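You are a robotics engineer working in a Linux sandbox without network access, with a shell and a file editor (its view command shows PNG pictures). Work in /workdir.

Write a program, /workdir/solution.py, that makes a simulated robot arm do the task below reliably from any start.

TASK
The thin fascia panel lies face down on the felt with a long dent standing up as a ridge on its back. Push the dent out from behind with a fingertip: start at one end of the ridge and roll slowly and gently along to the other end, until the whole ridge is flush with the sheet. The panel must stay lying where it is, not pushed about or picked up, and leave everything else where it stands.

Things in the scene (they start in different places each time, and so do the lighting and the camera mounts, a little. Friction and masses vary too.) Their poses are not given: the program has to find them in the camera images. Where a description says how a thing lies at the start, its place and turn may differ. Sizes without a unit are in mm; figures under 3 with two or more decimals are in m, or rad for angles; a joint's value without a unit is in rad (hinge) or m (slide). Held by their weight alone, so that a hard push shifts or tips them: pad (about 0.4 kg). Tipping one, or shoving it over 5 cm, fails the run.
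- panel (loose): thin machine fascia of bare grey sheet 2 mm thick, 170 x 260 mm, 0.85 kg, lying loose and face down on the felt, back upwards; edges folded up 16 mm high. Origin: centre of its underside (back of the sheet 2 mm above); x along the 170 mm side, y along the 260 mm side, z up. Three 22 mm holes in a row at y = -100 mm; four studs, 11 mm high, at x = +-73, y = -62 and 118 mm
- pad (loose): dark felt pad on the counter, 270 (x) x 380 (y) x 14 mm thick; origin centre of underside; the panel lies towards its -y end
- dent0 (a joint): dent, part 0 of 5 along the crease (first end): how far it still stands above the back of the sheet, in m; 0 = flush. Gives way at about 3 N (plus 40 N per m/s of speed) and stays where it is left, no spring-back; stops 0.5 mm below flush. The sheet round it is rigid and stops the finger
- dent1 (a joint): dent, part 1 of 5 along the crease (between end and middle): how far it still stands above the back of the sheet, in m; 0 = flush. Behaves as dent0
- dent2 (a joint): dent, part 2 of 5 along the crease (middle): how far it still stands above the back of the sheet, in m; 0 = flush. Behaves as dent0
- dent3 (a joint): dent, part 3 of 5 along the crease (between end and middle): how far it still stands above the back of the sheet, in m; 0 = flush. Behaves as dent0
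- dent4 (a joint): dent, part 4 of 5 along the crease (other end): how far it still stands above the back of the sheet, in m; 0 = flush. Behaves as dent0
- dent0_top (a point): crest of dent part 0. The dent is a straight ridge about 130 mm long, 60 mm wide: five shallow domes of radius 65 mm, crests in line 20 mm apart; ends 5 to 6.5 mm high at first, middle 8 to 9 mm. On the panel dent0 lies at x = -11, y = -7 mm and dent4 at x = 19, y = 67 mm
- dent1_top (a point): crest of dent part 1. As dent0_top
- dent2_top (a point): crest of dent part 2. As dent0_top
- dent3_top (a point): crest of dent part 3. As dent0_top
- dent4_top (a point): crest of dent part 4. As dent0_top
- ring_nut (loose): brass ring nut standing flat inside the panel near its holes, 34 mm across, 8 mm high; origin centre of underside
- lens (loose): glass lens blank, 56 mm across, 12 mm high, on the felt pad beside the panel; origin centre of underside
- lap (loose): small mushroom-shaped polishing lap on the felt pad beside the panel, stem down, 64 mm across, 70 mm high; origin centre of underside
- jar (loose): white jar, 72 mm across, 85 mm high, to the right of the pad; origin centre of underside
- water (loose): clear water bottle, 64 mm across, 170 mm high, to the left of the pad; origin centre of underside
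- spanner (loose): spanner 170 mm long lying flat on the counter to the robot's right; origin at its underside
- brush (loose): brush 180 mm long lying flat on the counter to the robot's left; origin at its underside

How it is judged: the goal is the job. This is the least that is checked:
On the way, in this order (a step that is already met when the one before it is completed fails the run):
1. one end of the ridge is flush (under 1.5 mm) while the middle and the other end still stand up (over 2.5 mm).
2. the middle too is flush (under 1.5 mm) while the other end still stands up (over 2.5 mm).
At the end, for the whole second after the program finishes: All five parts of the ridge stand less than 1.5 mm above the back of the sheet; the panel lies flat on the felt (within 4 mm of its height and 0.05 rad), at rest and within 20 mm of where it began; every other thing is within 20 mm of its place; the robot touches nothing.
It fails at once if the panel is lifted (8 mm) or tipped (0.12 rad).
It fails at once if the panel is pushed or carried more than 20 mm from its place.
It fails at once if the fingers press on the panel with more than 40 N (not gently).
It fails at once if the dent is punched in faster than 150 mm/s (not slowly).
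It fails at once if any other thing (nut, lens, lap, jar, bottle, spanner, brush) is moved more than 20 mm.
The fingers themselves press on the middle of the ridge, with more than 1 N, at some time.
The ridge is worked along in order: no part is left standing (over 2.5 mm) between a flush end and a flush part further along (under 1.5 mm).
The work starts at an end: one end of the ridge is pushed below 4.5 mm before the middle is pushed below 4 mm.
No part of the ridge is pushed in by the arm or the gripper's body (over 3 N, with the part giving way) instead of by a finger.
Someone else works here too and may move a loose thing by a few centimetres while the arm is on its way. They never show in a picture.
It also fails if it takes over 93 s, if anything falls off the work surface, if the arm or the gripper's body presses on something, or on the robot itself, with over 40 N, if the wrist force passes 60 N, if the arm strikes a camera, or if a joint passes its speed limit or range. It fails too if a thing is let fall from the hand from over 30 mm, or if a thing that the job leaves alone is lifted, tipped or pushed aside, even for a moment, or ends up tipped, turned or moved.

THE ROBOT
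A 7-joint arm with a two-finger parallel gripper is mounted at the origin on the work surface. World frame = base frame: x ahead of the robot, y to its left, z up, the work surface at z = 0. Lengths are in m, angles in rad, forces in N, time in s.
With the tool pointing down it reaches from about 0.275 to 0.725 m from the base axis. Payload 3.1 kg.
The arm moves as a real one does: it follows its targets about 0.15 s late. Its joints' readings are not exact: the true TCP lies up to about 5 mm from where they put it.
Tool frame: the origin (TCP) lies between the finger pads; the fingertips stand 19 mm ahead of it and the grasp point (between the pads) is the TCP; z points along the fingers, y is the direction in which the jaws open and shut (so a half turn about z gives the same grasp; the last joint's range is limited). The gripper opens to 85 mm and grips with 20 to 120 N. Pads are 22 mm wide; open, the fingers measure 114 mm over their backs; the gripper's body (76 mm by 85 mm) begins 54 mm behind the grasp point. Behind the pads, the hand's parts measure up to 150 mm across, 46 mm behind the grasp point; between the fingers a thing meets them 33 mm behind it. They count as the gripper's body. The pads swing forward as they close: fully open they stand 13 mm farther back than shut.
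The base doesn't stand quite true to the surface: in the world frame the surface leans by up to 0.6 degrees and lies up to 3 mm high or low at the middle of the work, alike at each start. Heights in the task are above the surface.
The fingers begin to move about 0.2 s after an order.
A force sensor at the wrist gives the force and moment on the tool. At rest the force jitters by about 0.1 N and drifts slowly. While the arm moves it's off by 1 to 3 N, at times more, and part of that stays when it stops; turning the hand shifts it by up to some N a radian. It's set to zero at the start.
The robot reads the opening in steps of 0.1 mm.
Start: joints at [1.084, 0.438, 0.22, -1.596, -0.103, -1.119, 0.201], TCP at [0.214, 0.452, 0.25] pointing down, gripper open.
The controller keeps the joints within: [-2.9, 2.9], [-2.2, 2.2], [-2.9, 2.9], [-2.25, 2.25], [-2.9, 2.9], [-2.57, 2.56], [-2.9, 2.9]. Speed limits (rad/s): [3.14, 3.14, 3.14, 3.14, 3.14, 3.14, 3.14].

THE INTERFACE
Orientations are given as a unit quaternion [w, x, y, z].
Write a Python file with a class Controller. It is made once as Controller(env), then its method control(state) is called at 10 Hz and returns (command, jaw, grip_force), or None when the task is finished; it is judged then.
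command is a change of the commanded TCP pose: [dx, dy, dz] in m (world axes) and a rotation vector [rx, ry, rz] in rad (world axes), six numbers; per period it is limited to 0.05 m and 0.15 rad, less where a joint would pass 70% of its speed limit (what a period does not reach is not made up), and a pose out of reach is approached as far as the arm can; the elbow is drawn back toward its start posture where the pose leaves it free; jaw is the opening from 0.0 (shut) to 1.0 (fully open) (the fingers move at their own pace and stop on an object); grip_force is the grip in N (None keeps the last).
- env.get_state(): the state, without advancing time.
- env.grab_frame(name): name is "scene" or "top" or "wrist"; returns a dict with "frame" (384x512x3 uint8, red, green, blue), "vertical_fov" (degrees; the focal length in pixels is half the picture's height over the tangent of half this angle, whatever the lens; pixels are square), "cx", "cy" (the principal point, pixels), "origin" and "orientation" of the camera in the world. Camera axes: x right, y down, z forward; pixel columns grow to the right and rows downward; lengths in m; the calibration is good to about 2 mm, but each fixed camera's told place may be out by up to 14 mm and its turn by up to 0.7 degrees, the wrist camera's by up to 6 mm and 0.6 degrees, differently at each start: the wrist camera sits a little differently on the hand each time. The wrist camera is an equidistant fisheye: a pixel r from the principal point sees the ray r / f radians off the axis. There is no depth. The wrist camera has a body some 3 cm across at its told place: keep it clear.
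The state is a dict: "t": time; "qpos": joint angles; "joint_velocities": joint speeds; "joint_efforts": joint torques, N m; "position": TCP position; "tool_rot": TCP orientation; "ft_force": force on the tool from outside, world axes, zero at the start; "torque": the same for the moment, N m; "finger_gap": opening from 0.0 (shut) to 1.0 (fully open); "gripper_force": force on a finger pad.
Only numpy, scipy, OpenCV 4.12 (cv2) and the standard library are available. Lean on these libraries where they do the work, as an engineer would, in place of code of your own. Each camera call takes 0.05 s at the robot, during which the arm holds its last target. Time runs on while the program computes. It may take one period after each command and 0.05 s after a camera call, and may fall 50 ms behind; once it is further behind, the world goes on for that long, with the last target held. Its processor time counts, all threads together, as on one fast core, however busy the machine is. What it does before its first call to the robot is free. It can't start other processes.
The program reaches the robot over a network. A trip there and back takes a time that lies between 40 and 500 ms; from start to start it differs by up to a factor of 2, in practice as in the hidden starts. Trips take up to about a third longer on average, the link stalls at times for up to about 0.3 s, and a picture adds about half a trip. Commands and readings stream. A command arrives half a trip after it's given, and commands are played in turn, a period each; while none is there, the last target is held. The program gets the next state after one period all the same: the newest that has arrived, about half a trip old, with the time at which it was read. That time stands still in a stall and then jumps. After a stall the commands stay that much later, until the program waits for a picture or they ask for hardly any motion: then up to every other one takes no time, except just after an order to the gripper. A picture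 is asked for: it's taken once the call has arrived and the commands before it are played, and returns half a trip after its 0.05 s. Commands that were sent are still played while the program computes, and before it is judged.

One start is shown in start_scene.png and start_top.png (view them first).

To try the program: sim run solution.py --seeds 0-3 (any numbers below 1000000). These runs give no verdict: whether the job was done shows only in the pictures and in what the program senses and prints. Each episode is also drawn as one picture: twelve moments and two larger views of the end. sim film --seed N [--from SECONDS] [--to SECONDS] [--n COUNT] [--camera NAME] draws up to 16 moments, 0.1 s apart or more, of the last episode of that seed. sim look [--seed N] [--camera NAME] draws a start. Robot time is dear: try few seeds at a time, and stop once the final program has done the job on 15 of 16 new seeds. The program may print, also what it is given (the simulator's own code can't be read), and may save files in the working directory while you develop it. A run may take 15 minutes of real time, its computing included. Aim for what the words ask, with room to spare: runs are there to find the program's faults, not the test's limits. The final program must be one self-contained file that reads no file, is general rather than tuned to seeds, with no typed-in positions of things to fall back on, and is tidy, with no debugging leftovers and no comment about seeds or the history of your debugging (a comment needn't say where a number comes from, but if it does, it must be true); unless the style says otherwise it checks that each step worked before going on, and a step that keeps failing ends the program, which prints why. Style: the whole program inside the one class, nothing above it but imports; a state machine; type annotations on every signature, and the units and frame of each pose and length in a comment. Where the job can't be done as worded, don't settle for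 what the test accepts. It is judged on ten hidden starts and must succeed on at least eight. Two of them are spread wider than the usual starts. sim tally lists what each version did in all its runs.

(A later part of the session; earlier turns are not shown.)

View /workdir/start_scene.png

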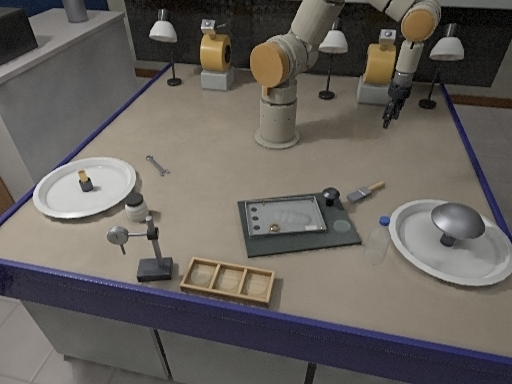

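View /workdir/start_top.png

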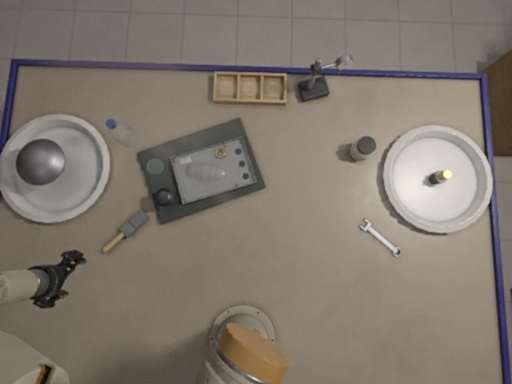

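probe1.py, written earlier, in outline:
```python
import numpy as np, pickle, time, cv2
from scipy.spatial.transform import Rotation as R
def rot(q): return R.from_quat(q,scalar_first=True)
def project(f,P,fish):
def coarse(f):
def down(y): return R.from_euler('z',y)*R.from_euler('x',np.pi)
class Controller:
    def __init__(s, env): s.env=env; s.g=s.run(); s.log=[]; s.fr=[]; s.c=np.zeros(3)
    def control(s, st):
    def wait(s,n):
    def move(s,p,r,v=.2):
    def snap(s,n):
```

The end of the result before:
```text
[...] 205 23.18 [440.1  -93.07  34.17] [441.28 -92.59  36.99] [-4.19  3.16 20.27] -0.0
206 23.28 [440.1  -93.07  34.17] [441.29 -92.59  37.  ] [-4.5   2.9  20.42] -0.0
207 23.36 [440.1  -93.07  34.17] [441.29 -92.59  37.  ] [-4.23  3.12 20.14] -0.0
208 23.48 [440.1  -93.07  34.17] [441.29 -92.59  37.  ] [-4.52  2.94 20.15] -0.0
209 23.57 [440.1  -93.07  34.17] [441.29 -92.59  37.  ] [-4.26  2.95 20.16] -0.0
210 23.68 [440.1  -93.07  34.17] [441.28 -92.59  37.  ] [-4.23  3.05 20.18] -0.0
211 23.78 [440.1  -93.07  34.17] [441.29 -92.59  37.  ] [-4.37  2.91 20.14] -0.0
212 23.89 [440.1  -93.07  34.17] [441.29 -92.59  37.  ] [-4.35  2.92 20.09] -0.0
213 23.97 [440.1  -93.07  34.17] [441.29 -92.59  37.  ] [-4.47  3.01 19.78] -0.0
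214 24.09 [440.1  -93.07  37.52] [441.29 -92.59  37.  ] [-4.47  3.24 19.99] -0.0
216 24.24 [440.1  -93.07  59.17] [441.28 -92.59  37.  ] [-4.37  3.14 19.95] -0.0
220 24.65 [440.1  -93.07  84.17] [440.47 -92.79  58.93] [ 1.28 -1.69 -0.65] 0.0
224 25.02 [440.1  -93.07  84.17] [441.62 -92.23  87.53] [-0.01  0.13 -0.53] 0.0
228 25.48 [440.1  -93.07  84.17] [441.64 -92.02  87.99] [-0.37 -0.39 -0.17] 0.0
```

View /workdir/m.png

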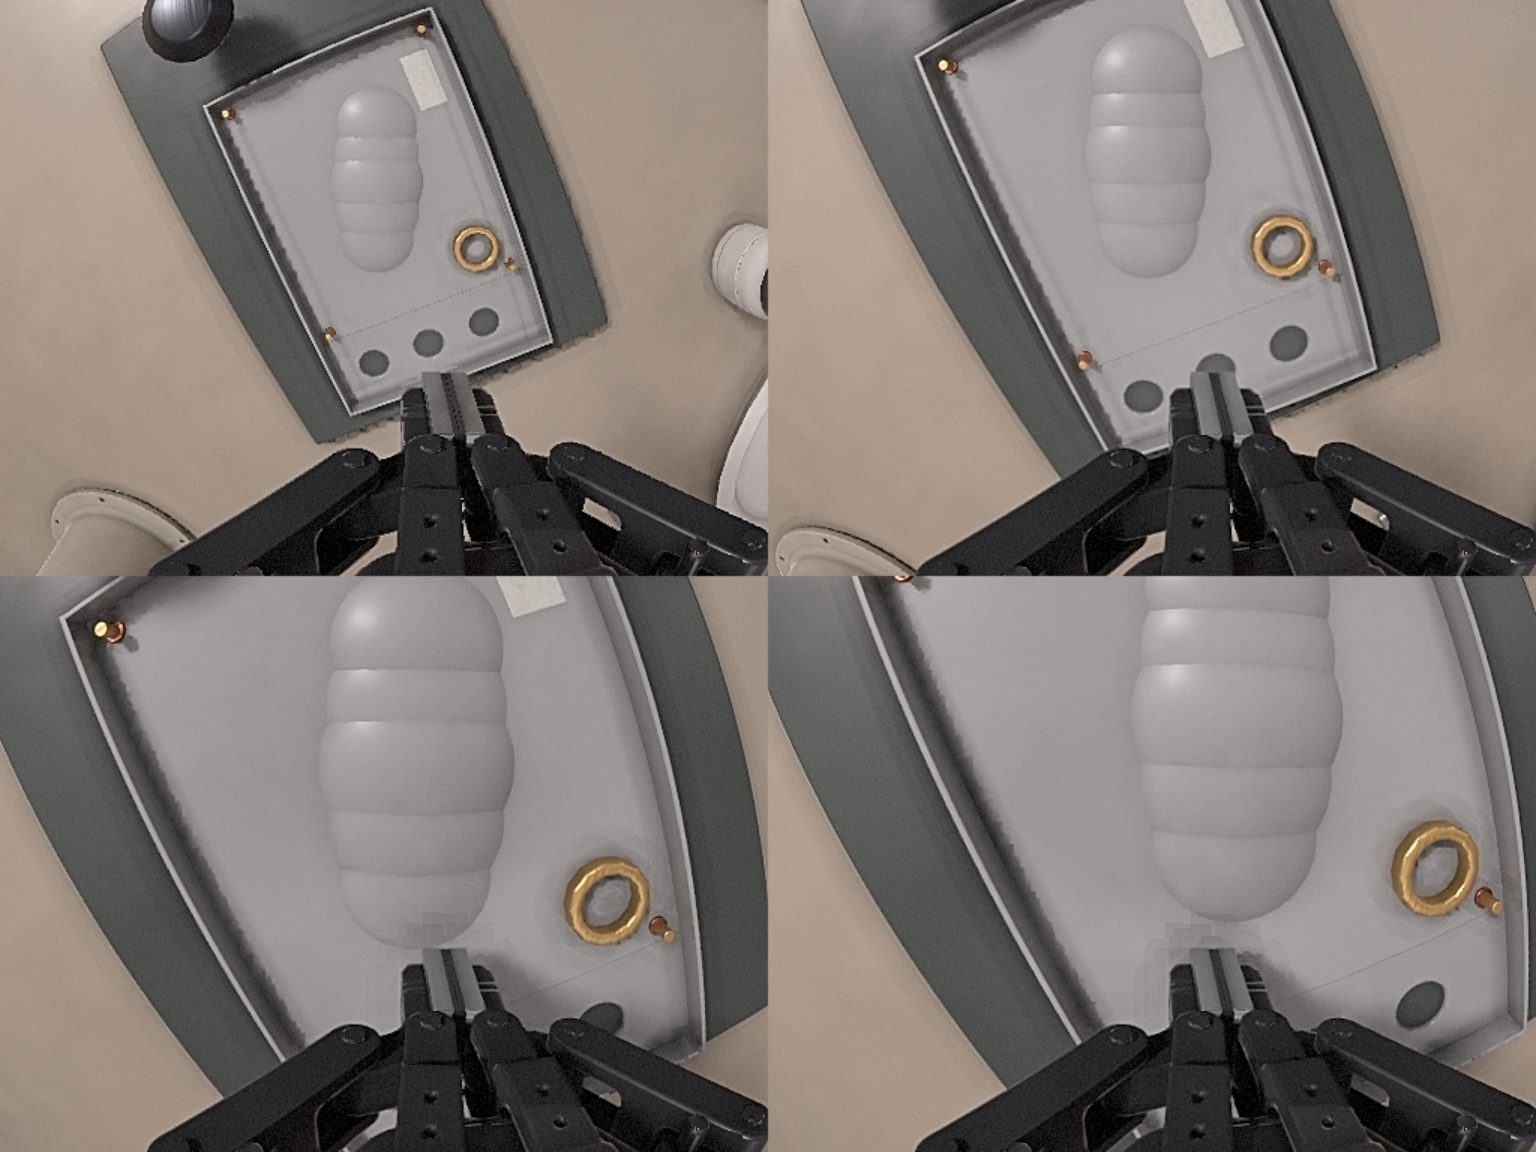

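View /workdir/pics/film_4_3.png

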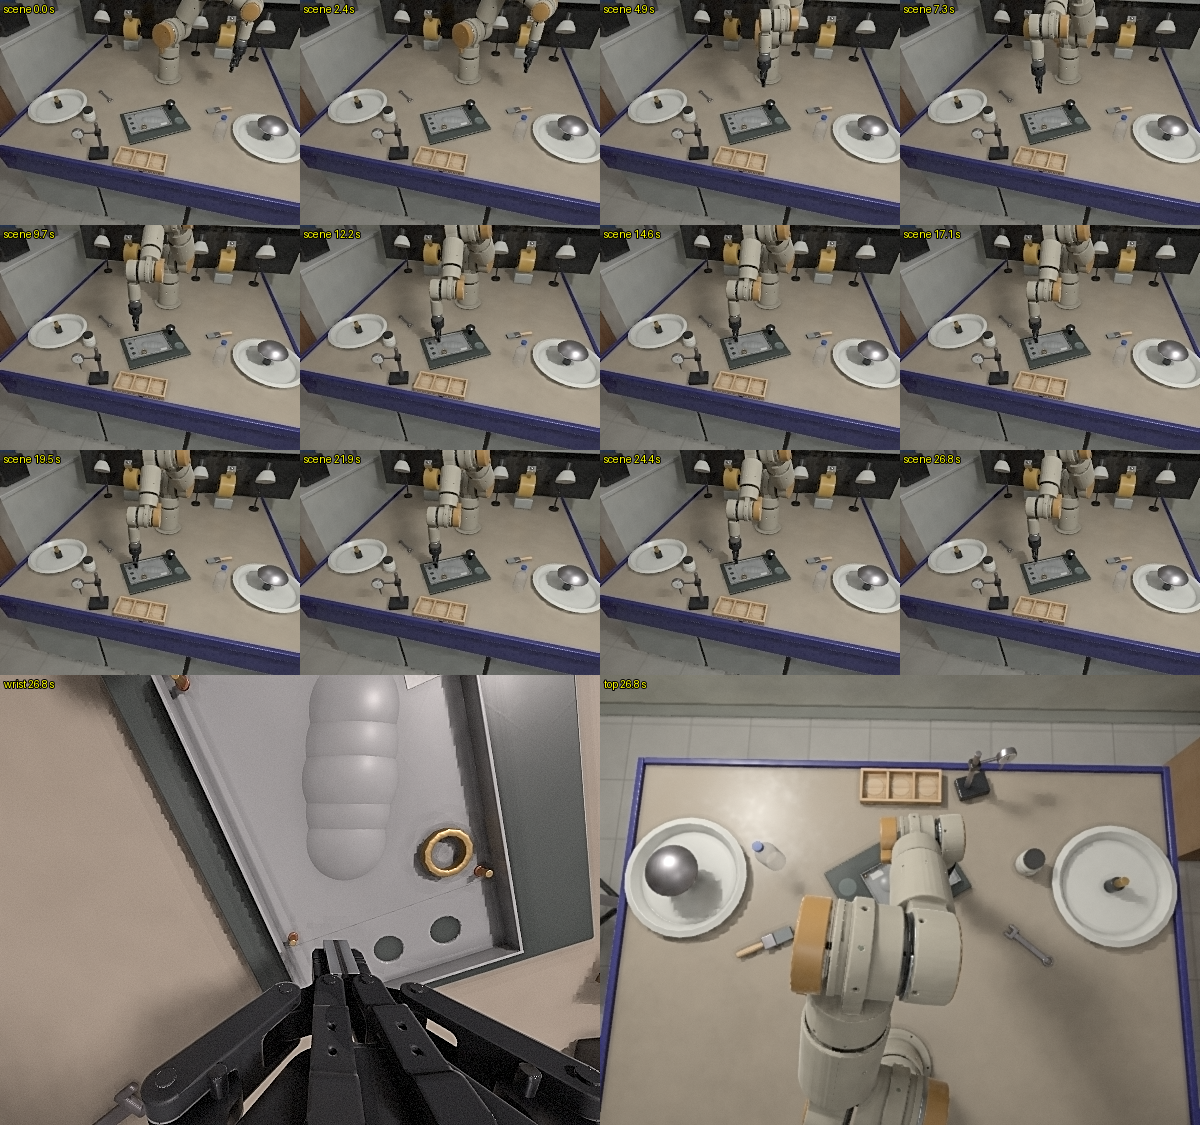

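```bash
cd /workdir; cat > v2.py <<'E'
import pickle,numpy as np,cv2
from probe1 import *
log,fr=pickle.load(open('d/p1_258949.pkl','rb'))
v,x,y,a=coarse(fr[0][1]); print(v,x,y,np.degrees(a))
out=[]
for n,f,s in fr[1:3]:
  for z in (.016,.030):
    u=np.arange(-240,241)*.0005; w=np.arange(-320,321)*.0005
    U,V=np.meshgrid(u,-w); P=R.from_euler('z',a).apply(np.dstack([U,V,U*0+z]).reshape(-1,3)).reshape(U.shape+(3,))+[x,y,0]
    im=cv2.remap(f['frame'][...,::-1].copy(),*project(f,P,True),cv2.INTER_LINEAR)
    for px,py in[(-11,-7),(19,67),(0,-100),(73,118),(-73,118),(73,-62),(-73,-62)]: cv2.circle(im,(240+2*px,320-2*py),3,(0,0,255),-1)
    cv2.rectangle(im,(240-170,320-260),(240+170,320+260),(0,255,0),1)
    out.append(im)
  print(rot(s['tool_rot']).inv().apply(f['origin']-s['position']),(rot(s['tool_rot']).inv()*rot(f['orientation'])).as_euler('xyz',degrees=True))
for n,f,s in fr[3:]:print(rot(s['tool_rot']).inv().apply(f['origin']-s['position']),(rot(s['tool_rot']).inv()*rot(f['orientation'])).as_euler('xyz',degrees=True), project(f,s['position']+rot(s['tool_rot']).apply([.011,0,.019]),True))
cv2.imwrite('m.png',np.hstack(out))
E
python3 v2.py
```

View /workdir/m.png

```text
0.8444156050682068 0.5040000000000003 -0.07999999999999963 320.0
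[ 0.07915532 -0.01979479 -0.12338383] [-1.81326688e+01 -8.11897120e-03  8.99579405e+01]
[ 0.07925282 -0.01972693 -0.12290191] [-1.81263667e+01 -1.32227985e-02  8.99558985e+01]
[ 0.07936193 -0.0196863  -0.12348581] [-1.80713944e+01  2.11571042e-02  8.99552819e+01] (np.float32(293.13797), np.float32(235.41566))
[ 0.07940831 -0.01962744 -0.12351512] [-1.80700732e+01  2.84261418e-02  8.99556991e+01] (np.float32(292.9635), np.float32(235.4849))
```

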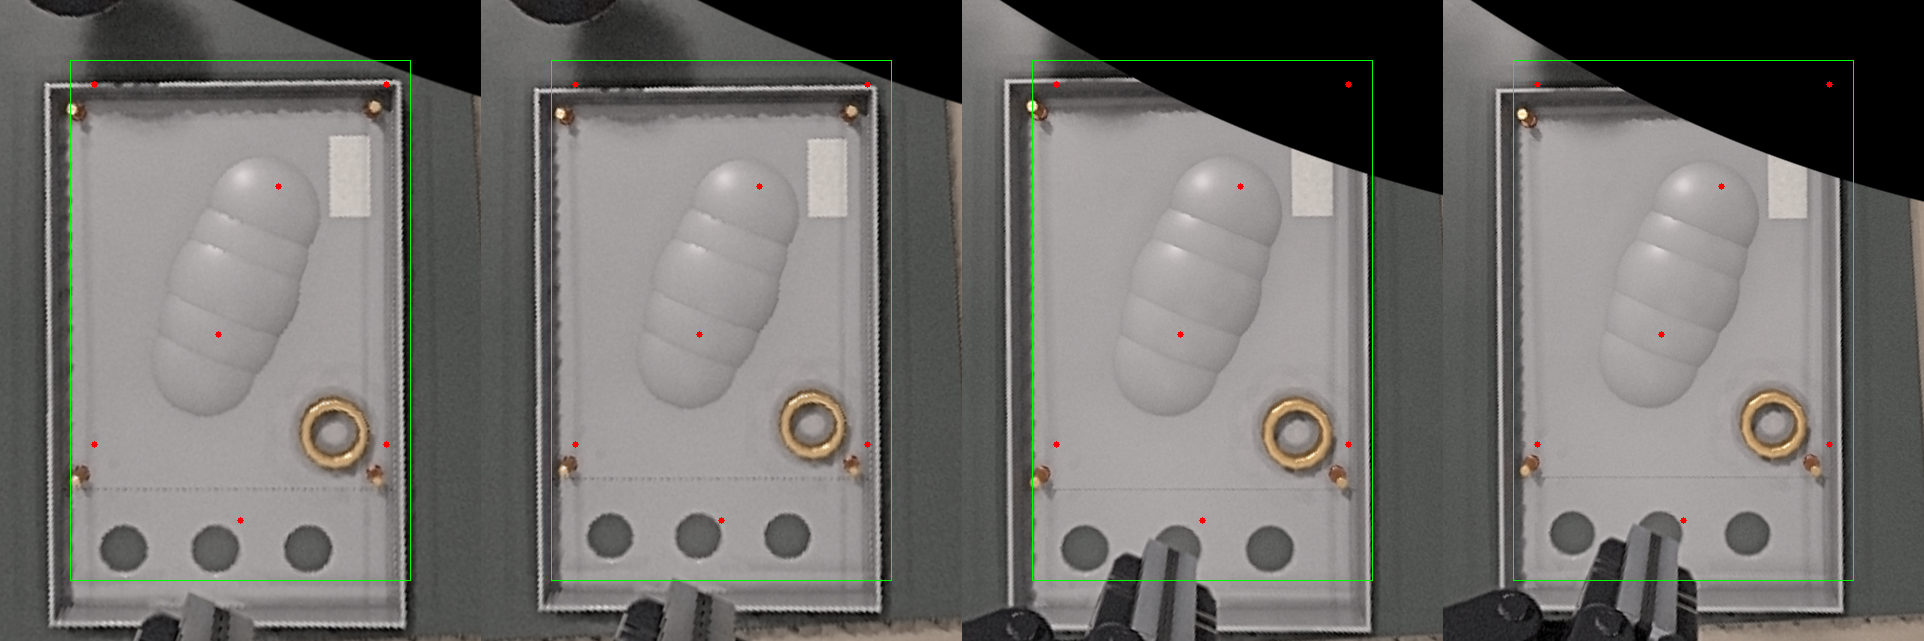

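```bash
cd /workdir; cat > core.py <<'E'
from typing import Any, Generator, Optional

import cv2
import numpy as np
from scipy.optimize import least_squares
from scipy.spatial.transform import Rotation


class Controller:
    HALF_SIZE = np.array([0.085, 0.130])
    RIM_RISE = 0.014
    HOLES = np.array([[-0.052, -0.1], [-0.006, -0.1], [0.040, -0.1]])
    HOLE_RADIUS = 0.011
    SHEET_Z = 0.016
    TIP = np.array([-0.011, 0.0, 0.019])

    def _to_world(self, panel, points):
        return Rotation.from_euler("z", panel[3]).apply(points) + panel[:3]

    def _picture(self, name):
        shot = dict(self.env.grab_frame(name))
        return self._prep(shot, name)

    def _prep(self, shot, name):
        grey = cv2.cvtColor(shot["frame"], cv2.COLOR_RGB2GRAY).astype(np.float32)
        shot["shade"] = cv2.GaussianBlur(np.log(grey + 20.0), (0, 0), 0.7)
        shot["fisheye"] = name == "wrist"
        return shot

    def _sample(self, shot, points):
        turn = Rotation.from_quat(shot["orientation"], scalar_first=True)
        ray = (points - shot["origin"]) @ turn.as_matrix()
        focal = shot["shade"].shape[0] / 2 / np.tan(np.radians(shot["vertical_fov"]) / 2)
        off = np.hypot(ray[..., 0], ray[..., 1]) + 1e-9
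        gain = focal * (np.arctan2(off, ray[..., 2]) / off if shot["fisheye"] else 1 / ray[..., 2])
        cols = (shot["cx"] + gain * ray[..., 0]).astype(np.float32)
        rows = (shot["cy"] + gain * ray[..., 1]).astype(np.float32)
        return cv2.remap(shot["shade"], cols, rows, cv2.INTER_LINEAR, borderValue=np.nan)

    def _search(self, shot, centre, reach, yaws):
        cell, half = 0.004, 44
        span = np.arange(-round(reach / cell) - half, round(reach / cell) + half + 1) * cell
        x, y = np.meshgrid(centre[0] + span, centre[1] + span)
        plan = self._sample(shot, np.dstack([x, y, np.full_like(x, self.SHEET_Z + self.RIM_RISE / 2)]))
        plan[np.isnan(plan)] = np.nanmedian(plan)
        plan -= plan.mean()
        u, v = np.meshgrid(*[np.arange(-half, half + 1) * cell] * 2)
        best, pose = -np.inf, None
        for yaw in yaws:
            px, py = u * np.cos(yaw) + v * np.sin(yaw), v * np.cos(yaw) - u * np.sin(yaw)
            outside = np.maximum(abs(px) - self.HALF_SIZE[0], abs(py) - self.HALF_SIZE[1])
            model = (outside < 0).astype(np.float32)
            for hx, hy in self.HOLES:
                model[np.hypot(px - hx, py - hy) < self.HOLE_RADIUS] = 0
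            match = cv2.matchTemplate(plan, model, cv2.TM_CCOEFF_NORMED, mask=(outside < 0.015).astype(np.float32))
            _, score, _, (col, row) = cv2.minMaxLoc(np.nan_to_num(match, posinf=0.0))
            if score > best:
                best, pose = score, np.array([x[0, col + half], y[row + half, 0], self.SHEET_Z, yaw])
        return pose, best

    def _edge_model(self):
        points, normals = [], []
        for axis in (0, 1):
            for side in (-1, 1):
                for along in np.arange(0.008 - self.HALF_SIZE[1 - axis], self.HALF_SIZE[1 - axis] - 0.006, 0.007):
                    point, normal = np.array([along, along, self.RIM_RISE]), np.zeros(3)
                    point[axis], normal[axis] = side * self.HALF_SIZE[axis], -side
                    points.append(point); normals.append(normal)
        for hole in self.HOLES:
            for angle in np.arange(16) * np.pi / 8:
                normal = np.array([np.cos(angle), np.sin(angle), 0.0])
                points.append(np.append(hole, 0.0) + self.HOLE_RADIUS * normal); normals.append(normal)
        return np.array(points), np.array(normals)

    def _fit(self, shot, panel):
        points, normals = self._edge_model()
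        for window in (0.008, 0.005, 0.003):
            offsets = np.arange(-window, window + 1e-6, 0.00025)
            probes = points[:, None] + offsets[None, :, None] * normals[:, None]
            shade = self._sample(shot, self._to_world(panel, probes.reshape(-1, 3)).reshape(probes.shape))
            seen = np.isfinite(shade).all(axis=1)
            rise = np.nan_to_num(shade[:, 6:] - shade[:, :-6])
            found = seen & (rise.max(axis=1) > 0.08)
            if found.sum() < 30:
                return panel, 0.0, 0.0
            edges = self._to_world(panel, points + offsets[3 + rise.argmax(axis=1), None] * normals)
            rays = edges - shot["origin"]

            def misfit(pose):
                model = self._to_world(pose, points)
                hits = shot["origin"] + rays * ((model[:, 2] - shot["origin"][2]) / rays[:, 2])[:, None]
                return np.sum((hits - model) * Rotation.from_euler("z", pose[3]).apply(normals), axis=1)

            panel = least_squares(lambda pose: misfit(pose)[found], panel, loss="cauchy", f_scale=window / 5, x_scale=[1, 1, 3, 10], max_nfev=15).x
        good = found & (abs(misfit(panel)) < 0.0012)
        rim = points[:, 2] > 0
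        self.dbg = (edges, good)
        return panel, good[rim].sum() / max((seen & rim).sum(), 1), good[~rim].mean()
E
cat > v3.py <<'E'
import pickle,numpy as np,time
from core import *
np.set_printoptions(precision=4,suppress=True)
log,fr=pickle.load(open('d/p1_258949.pkl','rb'))
c=Controller()
t=time.time();p,s=c._search(c._prep(fr[0][1],'top'),[.5,0],.32,np.radians(np.arange(0,360,5)));print(p,s,time.time()-t)
for n,f,st in fr[1:]:
    sh=c._prep(f,n)
    t=time.time();q,s=c._search(sh,p[:2],.08,p[3]+np.radians(np.arange(-30,31,2)));print(q,s,time.time()-t)
    print('   ',c._fit(sh,q),time.time()-t)
E
python3 v3.py
cat > exp1.py <<'E'
import sys,pickle; sys.path.insert(0,'/workdir')
import numpy as np
from scipy.spatial.transform import Rotation as R
import core
def rot(q): return R.from_quat(q,scalar_first=True)
class Controller(core.Controller):
    TILT=16
    def __init__(s, env): s.env=env; s.g=s.run(); s.log=[]; s.fr=[]; s.c=np.zeros(3); s.ph=''
    def control(s, st):
        s.st=st; c=next(s.g,None)
        s.log.append((st,s.c.copy(),s.ph,s.tip()))
        if c is None:
            pickle.dump((s.log,s.fr,s.info),open(f'/workdir/d/e_{s.id}.pkl','wb')); return None
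        s.c+=c[:3]
        return c,0.0,60.
    def tip(s): return s.st['position']+rot(s.st['tool_rot']).apply(s.TIP)
    def wait(s,n):
        for _ in range(n): yield np.zeros(6)
    def move(s,p,r,v=.25):
        d=np.r_[p-r.apply(s.TIP)-s.st['position'],(r*rot(s.st['tool_rot']).inv()).as_rotvec()]
        n=int(max(np.linalg.norm(d[:3])/v,np.linalg.norm(d[3:])/.7)*15)+5
        for k in np.diff((1-np.cos(np.linspace(0,np.pi,n+1)))/2): yield d*k
        yield from s.wait(8)
    def snap(s,n):
        f=s._picture(n); s.fr.append((n,f,s.env.get_state())); return f
    def lin(s,v,n):
        for i in range(n): yield np.r_[np.array(v)*.1,0,0,0]
    def touch(s,v,thr):
        f0=np.mean([l[0]['ft_force'][2] for l in s.log[-4:]])
        for i in range(200):
            if s.st['ft_force'][2]-f0>thr: break
            yield np.array([0,0,-v*.1,0,0,0])
        return s.tip()
    def run(s):
        f=s.snap('top'); s.id=int(f['origin'][0]*1e6)
        p,sc=s._search(f,[.5,0],.32,np.radians(np.arange(0,360,5))); print(s.id,p,sc)
        ya=p[3]+np.arctan2(74,30)
        yield from s.move(s._to_world(p,[0,-.03,.23]),R.from_euler('ZX',[ya,np.pi])); f=s.snap('wrist')
        p,sc=s._search(f,p[:2],.08,p[3]+np.radians(np.arange(-30,31,2))); p,a,b=s._fit(f,p); print(p,sc,a,b)
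        ya=p[3]+np.arctan2(74,30); u=np.array([np.cos(ya),np.sin(ya),0]); l=np.cross([0,0,1],u)
        r=R.from_euler('ZYX',[ya,-np.radians(s.TILT),np.pi])
        o=s._to_world(p,[-.011,-.007,0]); o[2]=0; Z=np.array([0,0,1.]); s.info=(o,u,l)
        yield from s.move(o+.08*u+.042*l+.05*Z,r); f=s.snap('wrist'); print(s._fit(f,p))
        s.ph='air'
        yield from s.wait(5)
        yield from s.lin([0,0,-.001],20); yield from s.wait(8); yield from s.lin([0,0,.001],30); yield from s.wait(8);yield from s.lin([0,0,-.001],20);yield from s.wait(8)
        s.ph='A'
        yield from s.move(o+.08*u+.042*l+.026*Z,r)
        A=yield from s.touch(.0012,2.5)
        yield from s.wait(10); yield from s.lin([0,0,.003],30); yield from s.lin([0,0,.01],5); yield from s.wait(8)
        s.ph='B'
        yield from s.move(o+.042*l+(A[2]+.004)*Z,r)
        B=yield from s.touch(.0008,2.5)
        yield from s.lin([0,0,.02],7); yield from s.wait(8)
        s.ph='C'
        yield from s.move(o-.01*u+(B[2]+.011)*Z,r); f=s.snap('wrist');print(s._fit(f,p))
        yield from s.lin([0,0,-.004],22); 
        f0=s.log[-22][0]['ft_force'][2]
        for i in range(100):
            if s.st['ft_force'][2]-f0>8 or s.tip()[2]<B[2]+.0009: break
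            yield np.array([0,0,-.00008,0,0,0])
        yield from s.wait(8)
        print(A,B,s.tip())
        s.ph='S'
        yield from s.lin((u+Z*(A[2]-B[2])/.08)*.006,170)
        yield from s.wait(8); s.ph='up'
        yield from s.lin([0,0,.02],10); yield from s.wait(8)
        yield from s.move(s._to_world(p,[0,-.03,.23]),R.from_euler('ZX',[ya,np.pi])); f=s.snap('wrist'); print(s._fit(f,p))
E
sim run exp1.py --seeds 2
```

```text
[ 0.504  -0.08    0.016   5.5851] 0.8792833685874939 0.6941795349121094
[ 0.488  -0.092   0.016   5.5851] 0.7126678824424744 0.12699246406555176
    (array([ 0.4901, -0.086 ,  0.0185,  5.5923]), np.float64(0.940677966101695), np.float64(0.8125)) 0.15289020538330078
[ 0.492  -0.088   0.016   5.5851] 0.5680666565895081 0.1653761863708496
    (array([ 0.4902, -0.0856,  0.0183,  5.5926]), np.float64(0.8645833333333334), np.float64(0.7916666666666666)) 0.18805503845214844
[ 0.544  -0.032   0.016   5.5851] 0.4662328064441681 0.16177988052368164
    (array([ 0.543 , -0.0333,  0.0048,  5.5909]), np.float64(0.6029411764705882), np.float64(0.10416666666666667)) 0.1941366195678711
[ 0.548  -0.028   0.016   5.5851] 0.437616229057312 0.16090679168701172
    (array([ 0.5444, -0.0328,  0.0078,  5.5902]), np.float64(0.6166666666666667), np.float64(0.10416666666666667)) 0.1849074363708496
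seed 2: ran (74.08 s, 0.78 s of it while the program computed)
  peaks (forces smoothed over 0.04 s; joint_speed as a share of its limit): {'wrist_N': 22.06, 'joint_speed': 0.23}
  printed:
    286778 [ 0.504      -0.08        0.016       5.58505361] 0.8792833685874939
    [ 0.49011465 -0.08593483  0.01866351  5.59241075] 0.7154833078384399 0.940677966101695 0.8541666666666666
    (array([ 0.48961586, -0.08466532,  0.01751502,  5.59240859]), np.float64(0.8461538461538461), np.float64(0.0))
    (array([ 0.48951865, -0.08615891,  0.01687617,  5.59119875]), np.float64(0.8888888888888888), np.float64(0.10416666666666667))
    [ 0.52729806 -0.00958349  0.01766011] [ 0.45710512 -0.04738601  0.01693441] [ 0.46855072 -0.08893464  0.01747874]
    (array([ 0.49010642, -0.08620031,  0.01904608,  5.59227295]), np.float64(0.9830508474576272), np.float64(0.8333333333333334))
seed 2 drawn, picture: /workdir/pics/film_5_2.png
1 run
```

```bash
cd /workdir; cat > pl.py <<'E'
import pickle,numpy as np,sys,glob,os
f=sys.argv[1] if len(sys.argv)>1 else max(glob.glob('d/e_*'),key=os.path.getmtime)
log,fr,(o,u,l)=pickle.load(open(f,'rb'))
np.set_printoptions(precision=2,suppress=True)
M=np.array([u,l,[0,0,1]])
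for i,(s,c,ph,tip) in enumerate(log):
    if ph and i%3==0: print(ph,round(s['t'],1),'cz %.2f'%((c[2]+.25-s['position'][2])*1e3),M@(tip-o)*1e3,M@s['ft_force'])
E
python3 pl.py
```

View /workdir/pics/film_5_2.png

```text
air 9.6 cz -0.21 [80.21 42.49 50.7 ] [-0.21 -0.64  0.01]
air 9.9 cz -0.16 [80.2  42.55 50.66] [-0.37 -0.65  0.08]
air 10.2 cz -0.45 [79.68 42.07 50.65] [-0.39 -0.58 -0.14]
air 10.5 cz -0.49 [79.59 42.4  50.39] [-0.22 -0.56 -0.05]
air 10.8 cz -0.38 [79.24 42.43 49.98] [-0.25 -0.48 -0.05]
air 11.1 cz -0.38 [79.25 42.27 49.68] [-0.32 -0.27 -0.11]
air 11.4 cz -0.45 [79.46 42.02 49.45] [-0.15 -0.31  0.16]
air 11.7 cz -0.57 [79.85 42.31 49.27] [-0.2  -0.28  0.15]
air 12.0 cz -0.53 [79.83 42.02 49.03] [-0.14 -0.46  0.04]
air 12.3 cz -0.31 [79.92 41.94 48.8 ] [-0.01 -0.58 -0.18]
air 12.6 cz -0.28 [79.93 41.99 48.77] [-0.01 -0.51  0.05]
air 12.9 cz -0.23 [80.26 41.76 48.92] [-0.26 -0.21  0.12]
air 13.2 cz 0.07 [80.05 41.56 48.93] [-0.18 -0.44 -0.14]
air 13.5 cz 0.37 [80.26 41.98 48.92] [-0.19 -0.52  0.18]
air 13.8 cz 0.68 [80.23 42.02 48.91] [-0.13 -0.85  0.25]
air 14.1 cz 1.17 [79.4  42.45 48.73] [-0.12 -0.6  -0.31]
air 14.4 cz 1.25 [79.22 42.35 48.95] [-0.12 -0.78 -0.61]
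air 14.7 cz 0.16 [79.93 41.91 50.33] [ 0.15 -0.27 -0.06]
air 15.0 cz 0.08 [79.92 41.92 50.72] [-0.22 -0.18 -0.27]
air 15.3 cz 0.14 [79.89 42.07 50.96] [-0.3  -0.25  0.12]
air 15.6 cz 0.15 [79.85 42.09 51.24] [-0.36 -0.09 -0.05]
air 15.9 cz -0.02 [79.8  42.13 51.51] [ 0.19  0.06 -0.09]
air 16.2 cz -0.23 [79.83 42.11 51.72] [-0.08 -0.2  -0.17]
air 16.5 cz -0.37 [80.14 41.95 51.86] [-0.12 -0.16  0.02]
air 16.8 cz -0.69 [79.91 41.68 51.89] [-0.11 -0.36 -0.12]
air 17.1 cz -0.99 [79.92 41.69 51.89] [-0.24 -0.17 -0.31]
air 17.4 cz -1.30 [79.94 41.69 51.89] [-0.19 -0.19 -0.07]
air 17.7 cz -1.60 [79.94 41.69 51.89] [-0.33 -0.1  -0.09]
air 18.0 cz -1.99 [80.28 41.45 51.98] [-0.5  -0.22  0.28]
air 18.3 cz -1.16 [80.37 41.85 50.85] [ 0.47 -0.32  0.05]
air 18.6 cz -0.90 [80.32 41.83 50.39] [-0.11 -0.07  0.02]
air 18.9 cz -0.53 [80.34 41.83 50.02] [-0.15 -0.02  0.19]
air 19.2 cz -0.52 [80.35 41.82 50.01] [-0.07  0.06  0.07]
A 19.5 cz -6.30 [79.91 42.07 49.79] [ 0.08 -0.16 -0.15]
A 19.8 cz -20.15 [80.41 41.7  47.23] [ 0.17 -0.2   0.37]
A 20.1 cz -5.69 [79.56 42.89 31.18] [-0.22 -0.09 -0.41]
A 20.4 cz -0.46 [79.93 42.9  25.94] [-0.1  -0.07 -0.15]
A 20.7 cz -0.44 [79.64 42.37 25.93] [ 0.09 -0.25 -0.21]
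A 21.0 cz -0.38 [79.41 42.65 25.51] [0.25 0.04 0.07]
A 21.3 cz -0.42 [79.28 42.84 25.19] [-0.11 -0.07  0.22]
A 21.6 cz -0.46 [79.38 42.83 24.86] [-0.04 -0.19 -0.22]
A 21.9 cz -0.44 [78.69 42.47 24.49] [ 0.01 -0.44  0.42]
A 22.2 cz -0.69 [79.15 41.94 24.38] [-0.28 -0.19  0.26]
A 22.5 cz -0.73 [79.25 41.73 24.05] [-0.07 -0.52  0.06]
A 22.8 cz -0.80 [79.36 41.58 23.76] [-0.5  -0.61  0.11]
A 23.1 cz -0.73 [79.11 41.68 23.34] [-0.58 -0.6   0.26]
A 23.4 cz -0.76 [79.45 42.08 23.01] [0.03 0.13 0.2 ]
A 23.7 cz -0.74 [79.61 42.26 22.62] [-0.49 -0.16  0.02]
A 24.0 cz -0.78 [79.46 41.99 22.31] [-0.34 -0.42  0.28]
A 24.3 cz -0.81 [79.54 42.04 21.97] [-0.35 -0.47 -0.07]
A 24.6 cz -0.83 [79.61 42.03 21.63] [-0.25 -0.42  0.41]
A 24.9 cz -0.80 [79.64 42.04 21.24] [-0.15 -0.43  0.03]
A 25.2 cz -0.84 [79.93 42.36 20.93] [ 0.01 -0.33 -0.  ]
A 25.5 cz -0.78 [79.52 42.21 20.51] [-0.52 -0.31  0.01]
A 25.8 cz -0.76 [79.5  42.29 20.13] [-0.16 -0.31 -0.14]
A 26.1 cz -0.76 [79.55 42.29 19.77] [-0.31 -0.63  0.41]
A 26.4 cz -0.83 [79.63 42.23 19.47] [-0.23 -0.49 -0.22]
A 26.7 cz -0.73 [79.51 42.33 19.01] [-0.52 -0.54  0.08]
A 27.0 cz -0.66 [79.41 42.43 18.59] [-0.68 -0.49 -0.18]
A 27.3 cz -0.69 [79.53 42.37 18.26] [-0.31 -0.4   0.07]
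A 27.6 cz -0.82 [79.74 42.07 18.02] [-0.56 -0.55 -0.15]
A 27.9 cz -0.87 [79.61 41.97 17.71] [-1.05  0.2   1.85]
A 28.2 cz -0.78 [79.63 41.94 17.5 ] [-2.33  0.86  7.11]
A 28.5 cz -0.72 [79.64 41.93 17.44] [-2.41  1.5   9.74]
A 28.8 cz -0.71 [79.63 41.94 17.44] [-2.42  1.23  9.54]
A 29.1 cz -0.41 [79.64 41.94 17.43] [-2.42  1.07  9.8 ]
A 29.4 cz 0.49 [79.64 41.94 17.43] [-2.26  0.93  9.97]
A 29.7 cz 1.39 [79.63 41.95 17.43] [-2.24  1.02  9.76]
A 30.0 cz 2.29 [79.63 41.95 17.43] [-2.85  1.13 10.01]
A 30.3 cz 3.18 [79.61 41.92 17.44] [-1.75  1.78  9.57]
A 30.6 cz 4.06 [79.58 41.94 17.46] [-0.56  1.03  8.81]
A 30.9 cz 3.74 [78.65 42.61 18.69] [-0.38 -0.84 -0.2 ]
A 31.2 cz 1.60 [79.06 41.88 21.73] [-0.19 -0.77 -0.3 ]
A 31.5 cz 1.21 [79.48 41.73 23.01] [-0.05 -0.17  0.08]
A 31.8 cz 1.29 [79.7  42.23 23.83] [-0.03 -0.41 -0.42]
A 32.1 cz 1.97 [79.67 42.26 24.75] [-0.24 -0.21 -0.58]
A 32.4 cz 3.99 [79.65 42.31 25.73] [-0.02 -0.15 -0.07]
A 32.7 cz 2.95 [79.58 42.41 27.77] [-0.32 -0.27 -0.35]
A 33.0 cz -0.08 [79.56 42.41 30.81] [-0.43 -0.19 -0.  ]
B 33.3 cz -0.20 [79.45 42.35 30.92] [-0.35 -0.18 -0.13]
B 33.6 cz -2.53 [79.45 42.29 30.94] [-0.27  0.04  0.05]
B 33.9 cz -7.31 [72.04 41.66 31.1 ] [-0.79 -0.43 -0.09]
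B 34.2 cz -4.79 [33.94 41.36 26.26] [ 0.57 -0.15  0.13]
B 34.5 cz -1.56 [ 6.18 41.19 23.03] [-0.44 -0.32 -0.42]
B 34.8 cz -0.55 [ 0.82 41.71 22.01] [-0.03 -0.4   0.1 ]
B 35.1 cz -0.51 [ 0.77 42.44 21.88] [-0.02 -0.12 -0.33]
B 35.4 cz -1.04 [-0.58 40.68 22.18] [-0.38  0.19 -0.03]
B 35.7 cz -1.81 [ 0.46 40.84 22.7 ] [-0.03 -0.55 -0.36]
B 36.0 cz -0.88 [ 0.21 41.67 21.54] [ 0.07 -0.22  0.04]
B 36.3 cz -0.70 [ 0.12 41.8  21.12] [-0.22  0.08 -0.29]
B 36.6 cz -0.61 [ 0.08 41.82 20.79] [-0.35 -0.04  0.1 ]
B 36.9 cz -0.63 [ 0.09 41.82 20.57] [-0.16 -0.26 -0.05]
B 37.2 cz -0.65 [ 0.08 41.82 20.35] [ 0.02 -0.09 -0.07]
B 37.5 cz -0.61 [ 0.08 41.82 20.07] [ 0.1  -0.07  0.17]
B 37.8 cz -0.65 [ 0.08 41.82 19.87] [ 0.05 -0.2  -0.01]
B 38.1 cz -0.71 [ 0.08 41.82 19.69] [ 0.15 -0.11 -0.4 ]
B 38.4 cz -0.69 [ 0.07 41.82 19.43] [ 0.03 -0.45  0.23]
B 38.7 cz -0.73 [ 0.08 41.82 19.23] [-0.28 -0.08 -0.01]
B 39.0 cz -0.69 [ 0.07 41.83 18.95] [ 0.05 -0.42  0.27]
B 39.3 cz -0.69 [ 0.05 41.86 18.71] [-0.21 -0.07  0.21]
B 39.6 cz -0.71 [ 0.02 41.89 18.49] [-0.32 -0.37  0.12]
B 39.9 cz -0.59 [-0.04 41.96 18.13] [-0.53 -0.33  0.1 ]
B 40.2 cz -0.58 [-0.09 42.02 17.88] [-0.33 -0.23  0.05]
B 40.5 cz -0.57 [-0.14 42.09 17.63] [-0.35 -0.43 -0.07]
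B 40.8 cz -0.47 [-0.24 42.19 17.3 ] [-0.25 -0.16 -0.11]
B 41.1 cz -0.50 [-0.17 42.1  17.08] [-0.24  0.17  0.59]
B 41.4 cz -0.59 [-0.12 42.04 16.93] [-1.1   0.76  3.25]
B 41.7 cz 5.55 [-0.09 42.   16.8 ] [-2.44  2.14  7.37]
B 42.0 cz 10.61 [-0.39 41.97 17.74] [-0.38 -0.12 -0.05]
B 42.3 cz 4.69 [ 0.09 41.7  25.65] [-0.34 -0.85  0.47]
B 42.6 cz -0.19 [ 0.18 41.79 30.53] [-0.37 -0.41 -0.18]
C 42.9 cz -0.19 [ 0.04 41.85 30.53] [-0.07 -0.23  0.26]
C 43.2 cz -1.23 [ 0.04 41.82 30.57] [ 0.15 -0.4   0.03]
C 43.5 cz -4.53 [-1.26 30.45 32.39] [0.57 0.51 1.11]
C 43.8 cz -1.79 [-7.58  8.67 29.53] [ 0.27 -0.02  0.23]
C 44.1 cz -0.39 [-9.93  0.26 28.14] [-0.19 -0.53 -0.26]
C 44.4 cz -0.32 [-9.69  0.11 28.06] [-0.1   0.21 -0.21]
C 45.1 cz -1.48 [-9.82 -0.04 28.02] [-0.12 -0.06 -0.29]
C 45.4 cz -1.39 [-10.72   0.53  26.75] [-0.3   0.42 -0.06]
C 45.7 cz -1.73 [-10.43   0.15  25.88] [-0.41 -0.55 -0.13]
C 46.0 cz -1.96 [-10.2   -0.26  24.91] [-0.32 -0.19 -0.04]
C 46.3 cz -2.01 [-10.22  -0.29  23.75] [-0.13 -0.51 -0.43]
C 46.6 cz -1.93 [-10.24  -0.25  22.47] [-0.23 -0.47 -0.39]
C 46.9 cz -2.10 [-10.21  -0.28  21.45] [-0.2  -0.    3.14]
C 47.2 cz -1.47 [-10.14  -0.21  20.26] [-1.3  -0.83  2.37]
C 47.5 cz -0.63 [-10.11  -0.2   19.18] [-2.16 -0.98  2.97]
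C 47.8 cz -0.61 [-10.1   -0.19  18.92] [-2.06 -1.32  3.03]
C 48.1 cz -0.57 [-10.06  -0.18  18.63] [-2.32 -1.53  2.95]
C 48.4 cz -0.63 [-9.8   0.05 18.46] [-2.34 -1.58  4.35]
C 48.7 cz -0.68 [-9.79  0.06 18.27] [-2.63 -1.84  5.68]
C 49.0 cz -0.69 [-9.79  0.06 18.04] [-2.66 -1.93  5.38]
C 49.3 cz -0.65 [-9.79  0.07 17.75] [-2.73 -1.87  5.61]
C 49.6 cz -0.46 [-9.77  0.07 17.56] [-3.05 -2.1   5.58]
C 49.9 cz -0.38 [-9.79  0.04 17.48] [-2.52 -0.83  5.87]
S 50.2 cz -0.36 [-9.79  0.04 17.47] [-2.89 -1.18  5.83]
S 50.5 cz -0.31 [-9.75  0.02 17.43] [-4.16 -0.77  6.33]
S 50.8 cz -0.12 [-9.35 -0.04 17.26] [-8.46  1.04 10.08]
S 51.0 cz -0.21 [-6.9  -0.41 17.37] [-6.86  0.49  8.2 ]
S 51.4 cz -0.30 [-4.19 -0.77 17.46] [-6.31 -0.34  6.51]
S 51.7 cz -0.31 [-2.35 -0.76 17.48] [-6.15 -0.66  6.76]
S 52.0 cz -0.30 [-0.44 -0.64 17.49] [-5.98  0.01  6.66]
S 52.3 cz -0.28 [ 1.42 -0.54 17.49] [-6.38 -0.38  6.53]
S 52.6 cz -0.26 [ 3.1  -0.49 17.48] [-6.47 -0.15  6.45]
S 52.9 cz -0.13 [ 3.33 -0.46 17.38] [-12.06  -0.54  12.27]
S 53.2 cz -0.10 [ 5.   -0.49 17.37] [-11.02   0.16  12.29]
S 53.5 cz -0.21 [ 8.21 -0.47 17.48] [-7.87 -0.55  7.77]
S 53.8 cz -0.16 [ 9.5  -0.45 17.45] [-8.63 -0.22  9.4 ]
S 54.1 cz -0.21 [11.75 -0.44 17.52] [-7.48 -0.4   8.13]
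S 54.4 cz -0.18 [13.49 -0.41 17.51] [-7.93 -0.77  8.37]
S 54.7 cz -0.17 [15.14 -0.4  17.51] [-8.09 -0.44  8.93]
S 55.0 cz -0.18 [17.21 -0.38 17.54] [-7.83 -0.16  8.49]
S 55.3 cz -0.17 [18.95 -0.37 17.55] [-7.71 -0.07  9.18]
S 55.5 cz -0.14 [20.17 -0.36 17.53] [-8.58 -0.35  9.45]
S 55.9 cz -0.21 [22.85 -0.36 17.61] [-5.52 -0.23  7.31]
S 56.2 cz -0.15 [24.67 -0.23 17.57] [-5.99 -0.2   6.97]
S 56.5 cz -0.13 [26.09 -0.24 17.56] [-6.29 -0.05  7.15]
S 56.8 cz -0.07 [26.99 -0.22 17.52] [-8.58  0.18  9.97]
S 57.1 cz -0.03 [27.96 -0.25 17.51] [-10.81  -0.2   12.27]
S 57.4 cz -0.07 [30.57 -0.27 17.56] [-9.64 -0.22 11.14]
S 57.7 cz -0.07 [32.35 -0.29 17.58] [-9.48  0.01 10.88]
S 58.0 cz -0.07 [34.17 -0.29 17.59] [-10.23   0.02  11.05]
S 58.3 cz -0.06 [35.84 -0.29 17.6 ] [-9.74 -0.08 11.4 ]
S 58.6 cz -0.06 [37.72 -0.29 17.62] [-9.45 -0.11 11.74]
S 58.9 cz -0.05 [39.55 -0.29 17.63] [-9.6   0.18 11.34]
S 59.2 cz -0.07 [41.44 -0.28 17.66] [-8.59 -0.08 10.6 ]
S 59.5 cz -0.08 [43.87 -0.24 17.68] [-7.38 -0.41  8.85]
S 59.8 cz -0.06 [45.8  -0.13 17.67] [-7.19 -0.68  8.51]
S 60.1 cz -0.01 [47.16 -0.08 17.64] [-8.42  0.06 10.43]
S 60.4 cz -0.01 [48.92 -0.13 17.66] [-7.78 -0.33 10.27]
S 60.7 cz 0.07 [49.6  -0.12 17.61] [-12.43   0.59  15.16]
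S 61.0 cz 0.01 [51.58 -0.26 17.68] [-10.76   0.52  12.85]
S 61.3 cz 0.03 [53.43 -0.32 17.68] [-10.69   0.17  13.  ]
S 61.6 cz 0.02 [55.23 -0.34 17.7 ] [-10.75  -0.33  13.39]
S 61.9 cz 0.03 [57.04 -0.33 17.72] [-10.87  -0.12  13.69]
S 62.2 cz 0.03 [58.74 -0.32 17.72] [-11.01  -0.38  13.6 ]
S 62.5 cz 0.04 [60.62 -0.3  17.74] [-10.72  -0.25  13.53]
S 62.8 cz 0.01 [62.83 -0.31 17.78] [-9.74 -0.23 11.74]
S 63.1 cz 0.04 [64.39 -0.31 17.77] [-9.   -0.15 11.98]
S 63.4 cz 0.06 [66.3  -0.3  17.76] [-9.37 -0.48 12.01]
S 63.6 cz 0.08 [67.58 -0.31 17.75] [-9.16 -0.58 12.84]
S 64.0 cz 0.10 [69.63 -0.32 17.75] [-10.92  -0.33  13.37]
S 64.3 cz 0.02 [72.04 -0.4  17.84] [-7.99 -0.19 10.48]
S 64.6 cz 0.05 [73.44 -0.43 17.83] [-8.47 -0.2  11.41]
S 64.9 cz 0.02 [75.53 -0.5  17.88] [-7.37 -0.51 10.75]
S 65.2 cz 0.01 [77.31 -0.59 17.9 ] [-7.5   0.75  9.95]
S 65.5 cz 0.02 [79.05 -0.69 17.91] [-7.48  0.53  9.47]
S 65.8 cz 0.06 [80.51 -0.73 17.89] [-8.8   0.33 11.47]
S 66.1 cz 0.02 [82.76 -0.84 17.94] [-5.73  0.47  8.31]
S 66.4 cz 0.06 [84.06 -0.91 17.92] [-6.75 -0.13  9.62]
S 66.7 cz 0.07 [86.02 -1.02 17.93] [-6.56  0.05  8.96]
S 67.0 cz 0.06 [87.7  -1.17 17.96] [-6.13  0.49  8.42]
S 67.3 cz 0.06 [89.26 -1.29 17.96] [-6.36  0.14  9.03]
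S 67.6 cz 0.04 [90.65 -1.45 17.98] [-6.34  1.22  9.04]
up 67.9 cz 0.02 [90.96 -1.47 18.  ] [-5.39  0.54  8.33]
up 68.2 cz 6.01 [91.2  -1.44 18.02] [-5.79 -0.34  7.89]
up 68.5 cz 11.81 [91.21 -0.31 18.22] [ 0.37 -2.26  1.65]
up 68.8 cz 7.93 [92.68  1.09 28.1 ] [ 0.6   0.11 -0.24]
up 69.1 cz 3.27 [92.78  1.05 34.76] [ 0.06  0.23 -0.37]
up 69.4 cz -0.31 [92.24 -0.02 38.33] [-0.26  0.21 -0.18]
up 69.7 cz -0.27 [92.25 -0.16 38.3 ] [-0.48 -0.12 -0.04]
up 70.0 cz 13.19 [92.66 -0.45 38.77] [-0.32 -0.5   0.03]
up 70.3 cz 44.19 [87.83  1.09 45.92] [ 0.5   1.56 -0.2 ]
up 70.6 cz 63.21 [67.18 -4.64 79.2 ] [-0.59 -1.31 -1.23]
up 70.9 cz 65.79 [ 41.95  -8.39 129.11] [-1.25 -1.65 -0.18]
up 71.2 cz 52.04 [ 16.6  -10.93 181.53] [-0.37 -0.99  0.7 ]
up 71.5 cz 23.63 [ -6.94 -16.07 224.44] [-0.71  1.44 -0.03]
up 71.8 cz 1.52 [-17.2  -18.27 246.84] [0.21 0.47 0.25]
up 72.1 cz 0.17 [-17.83 -18.46 248.24] [-0.22 -0.46 -0.01]
```

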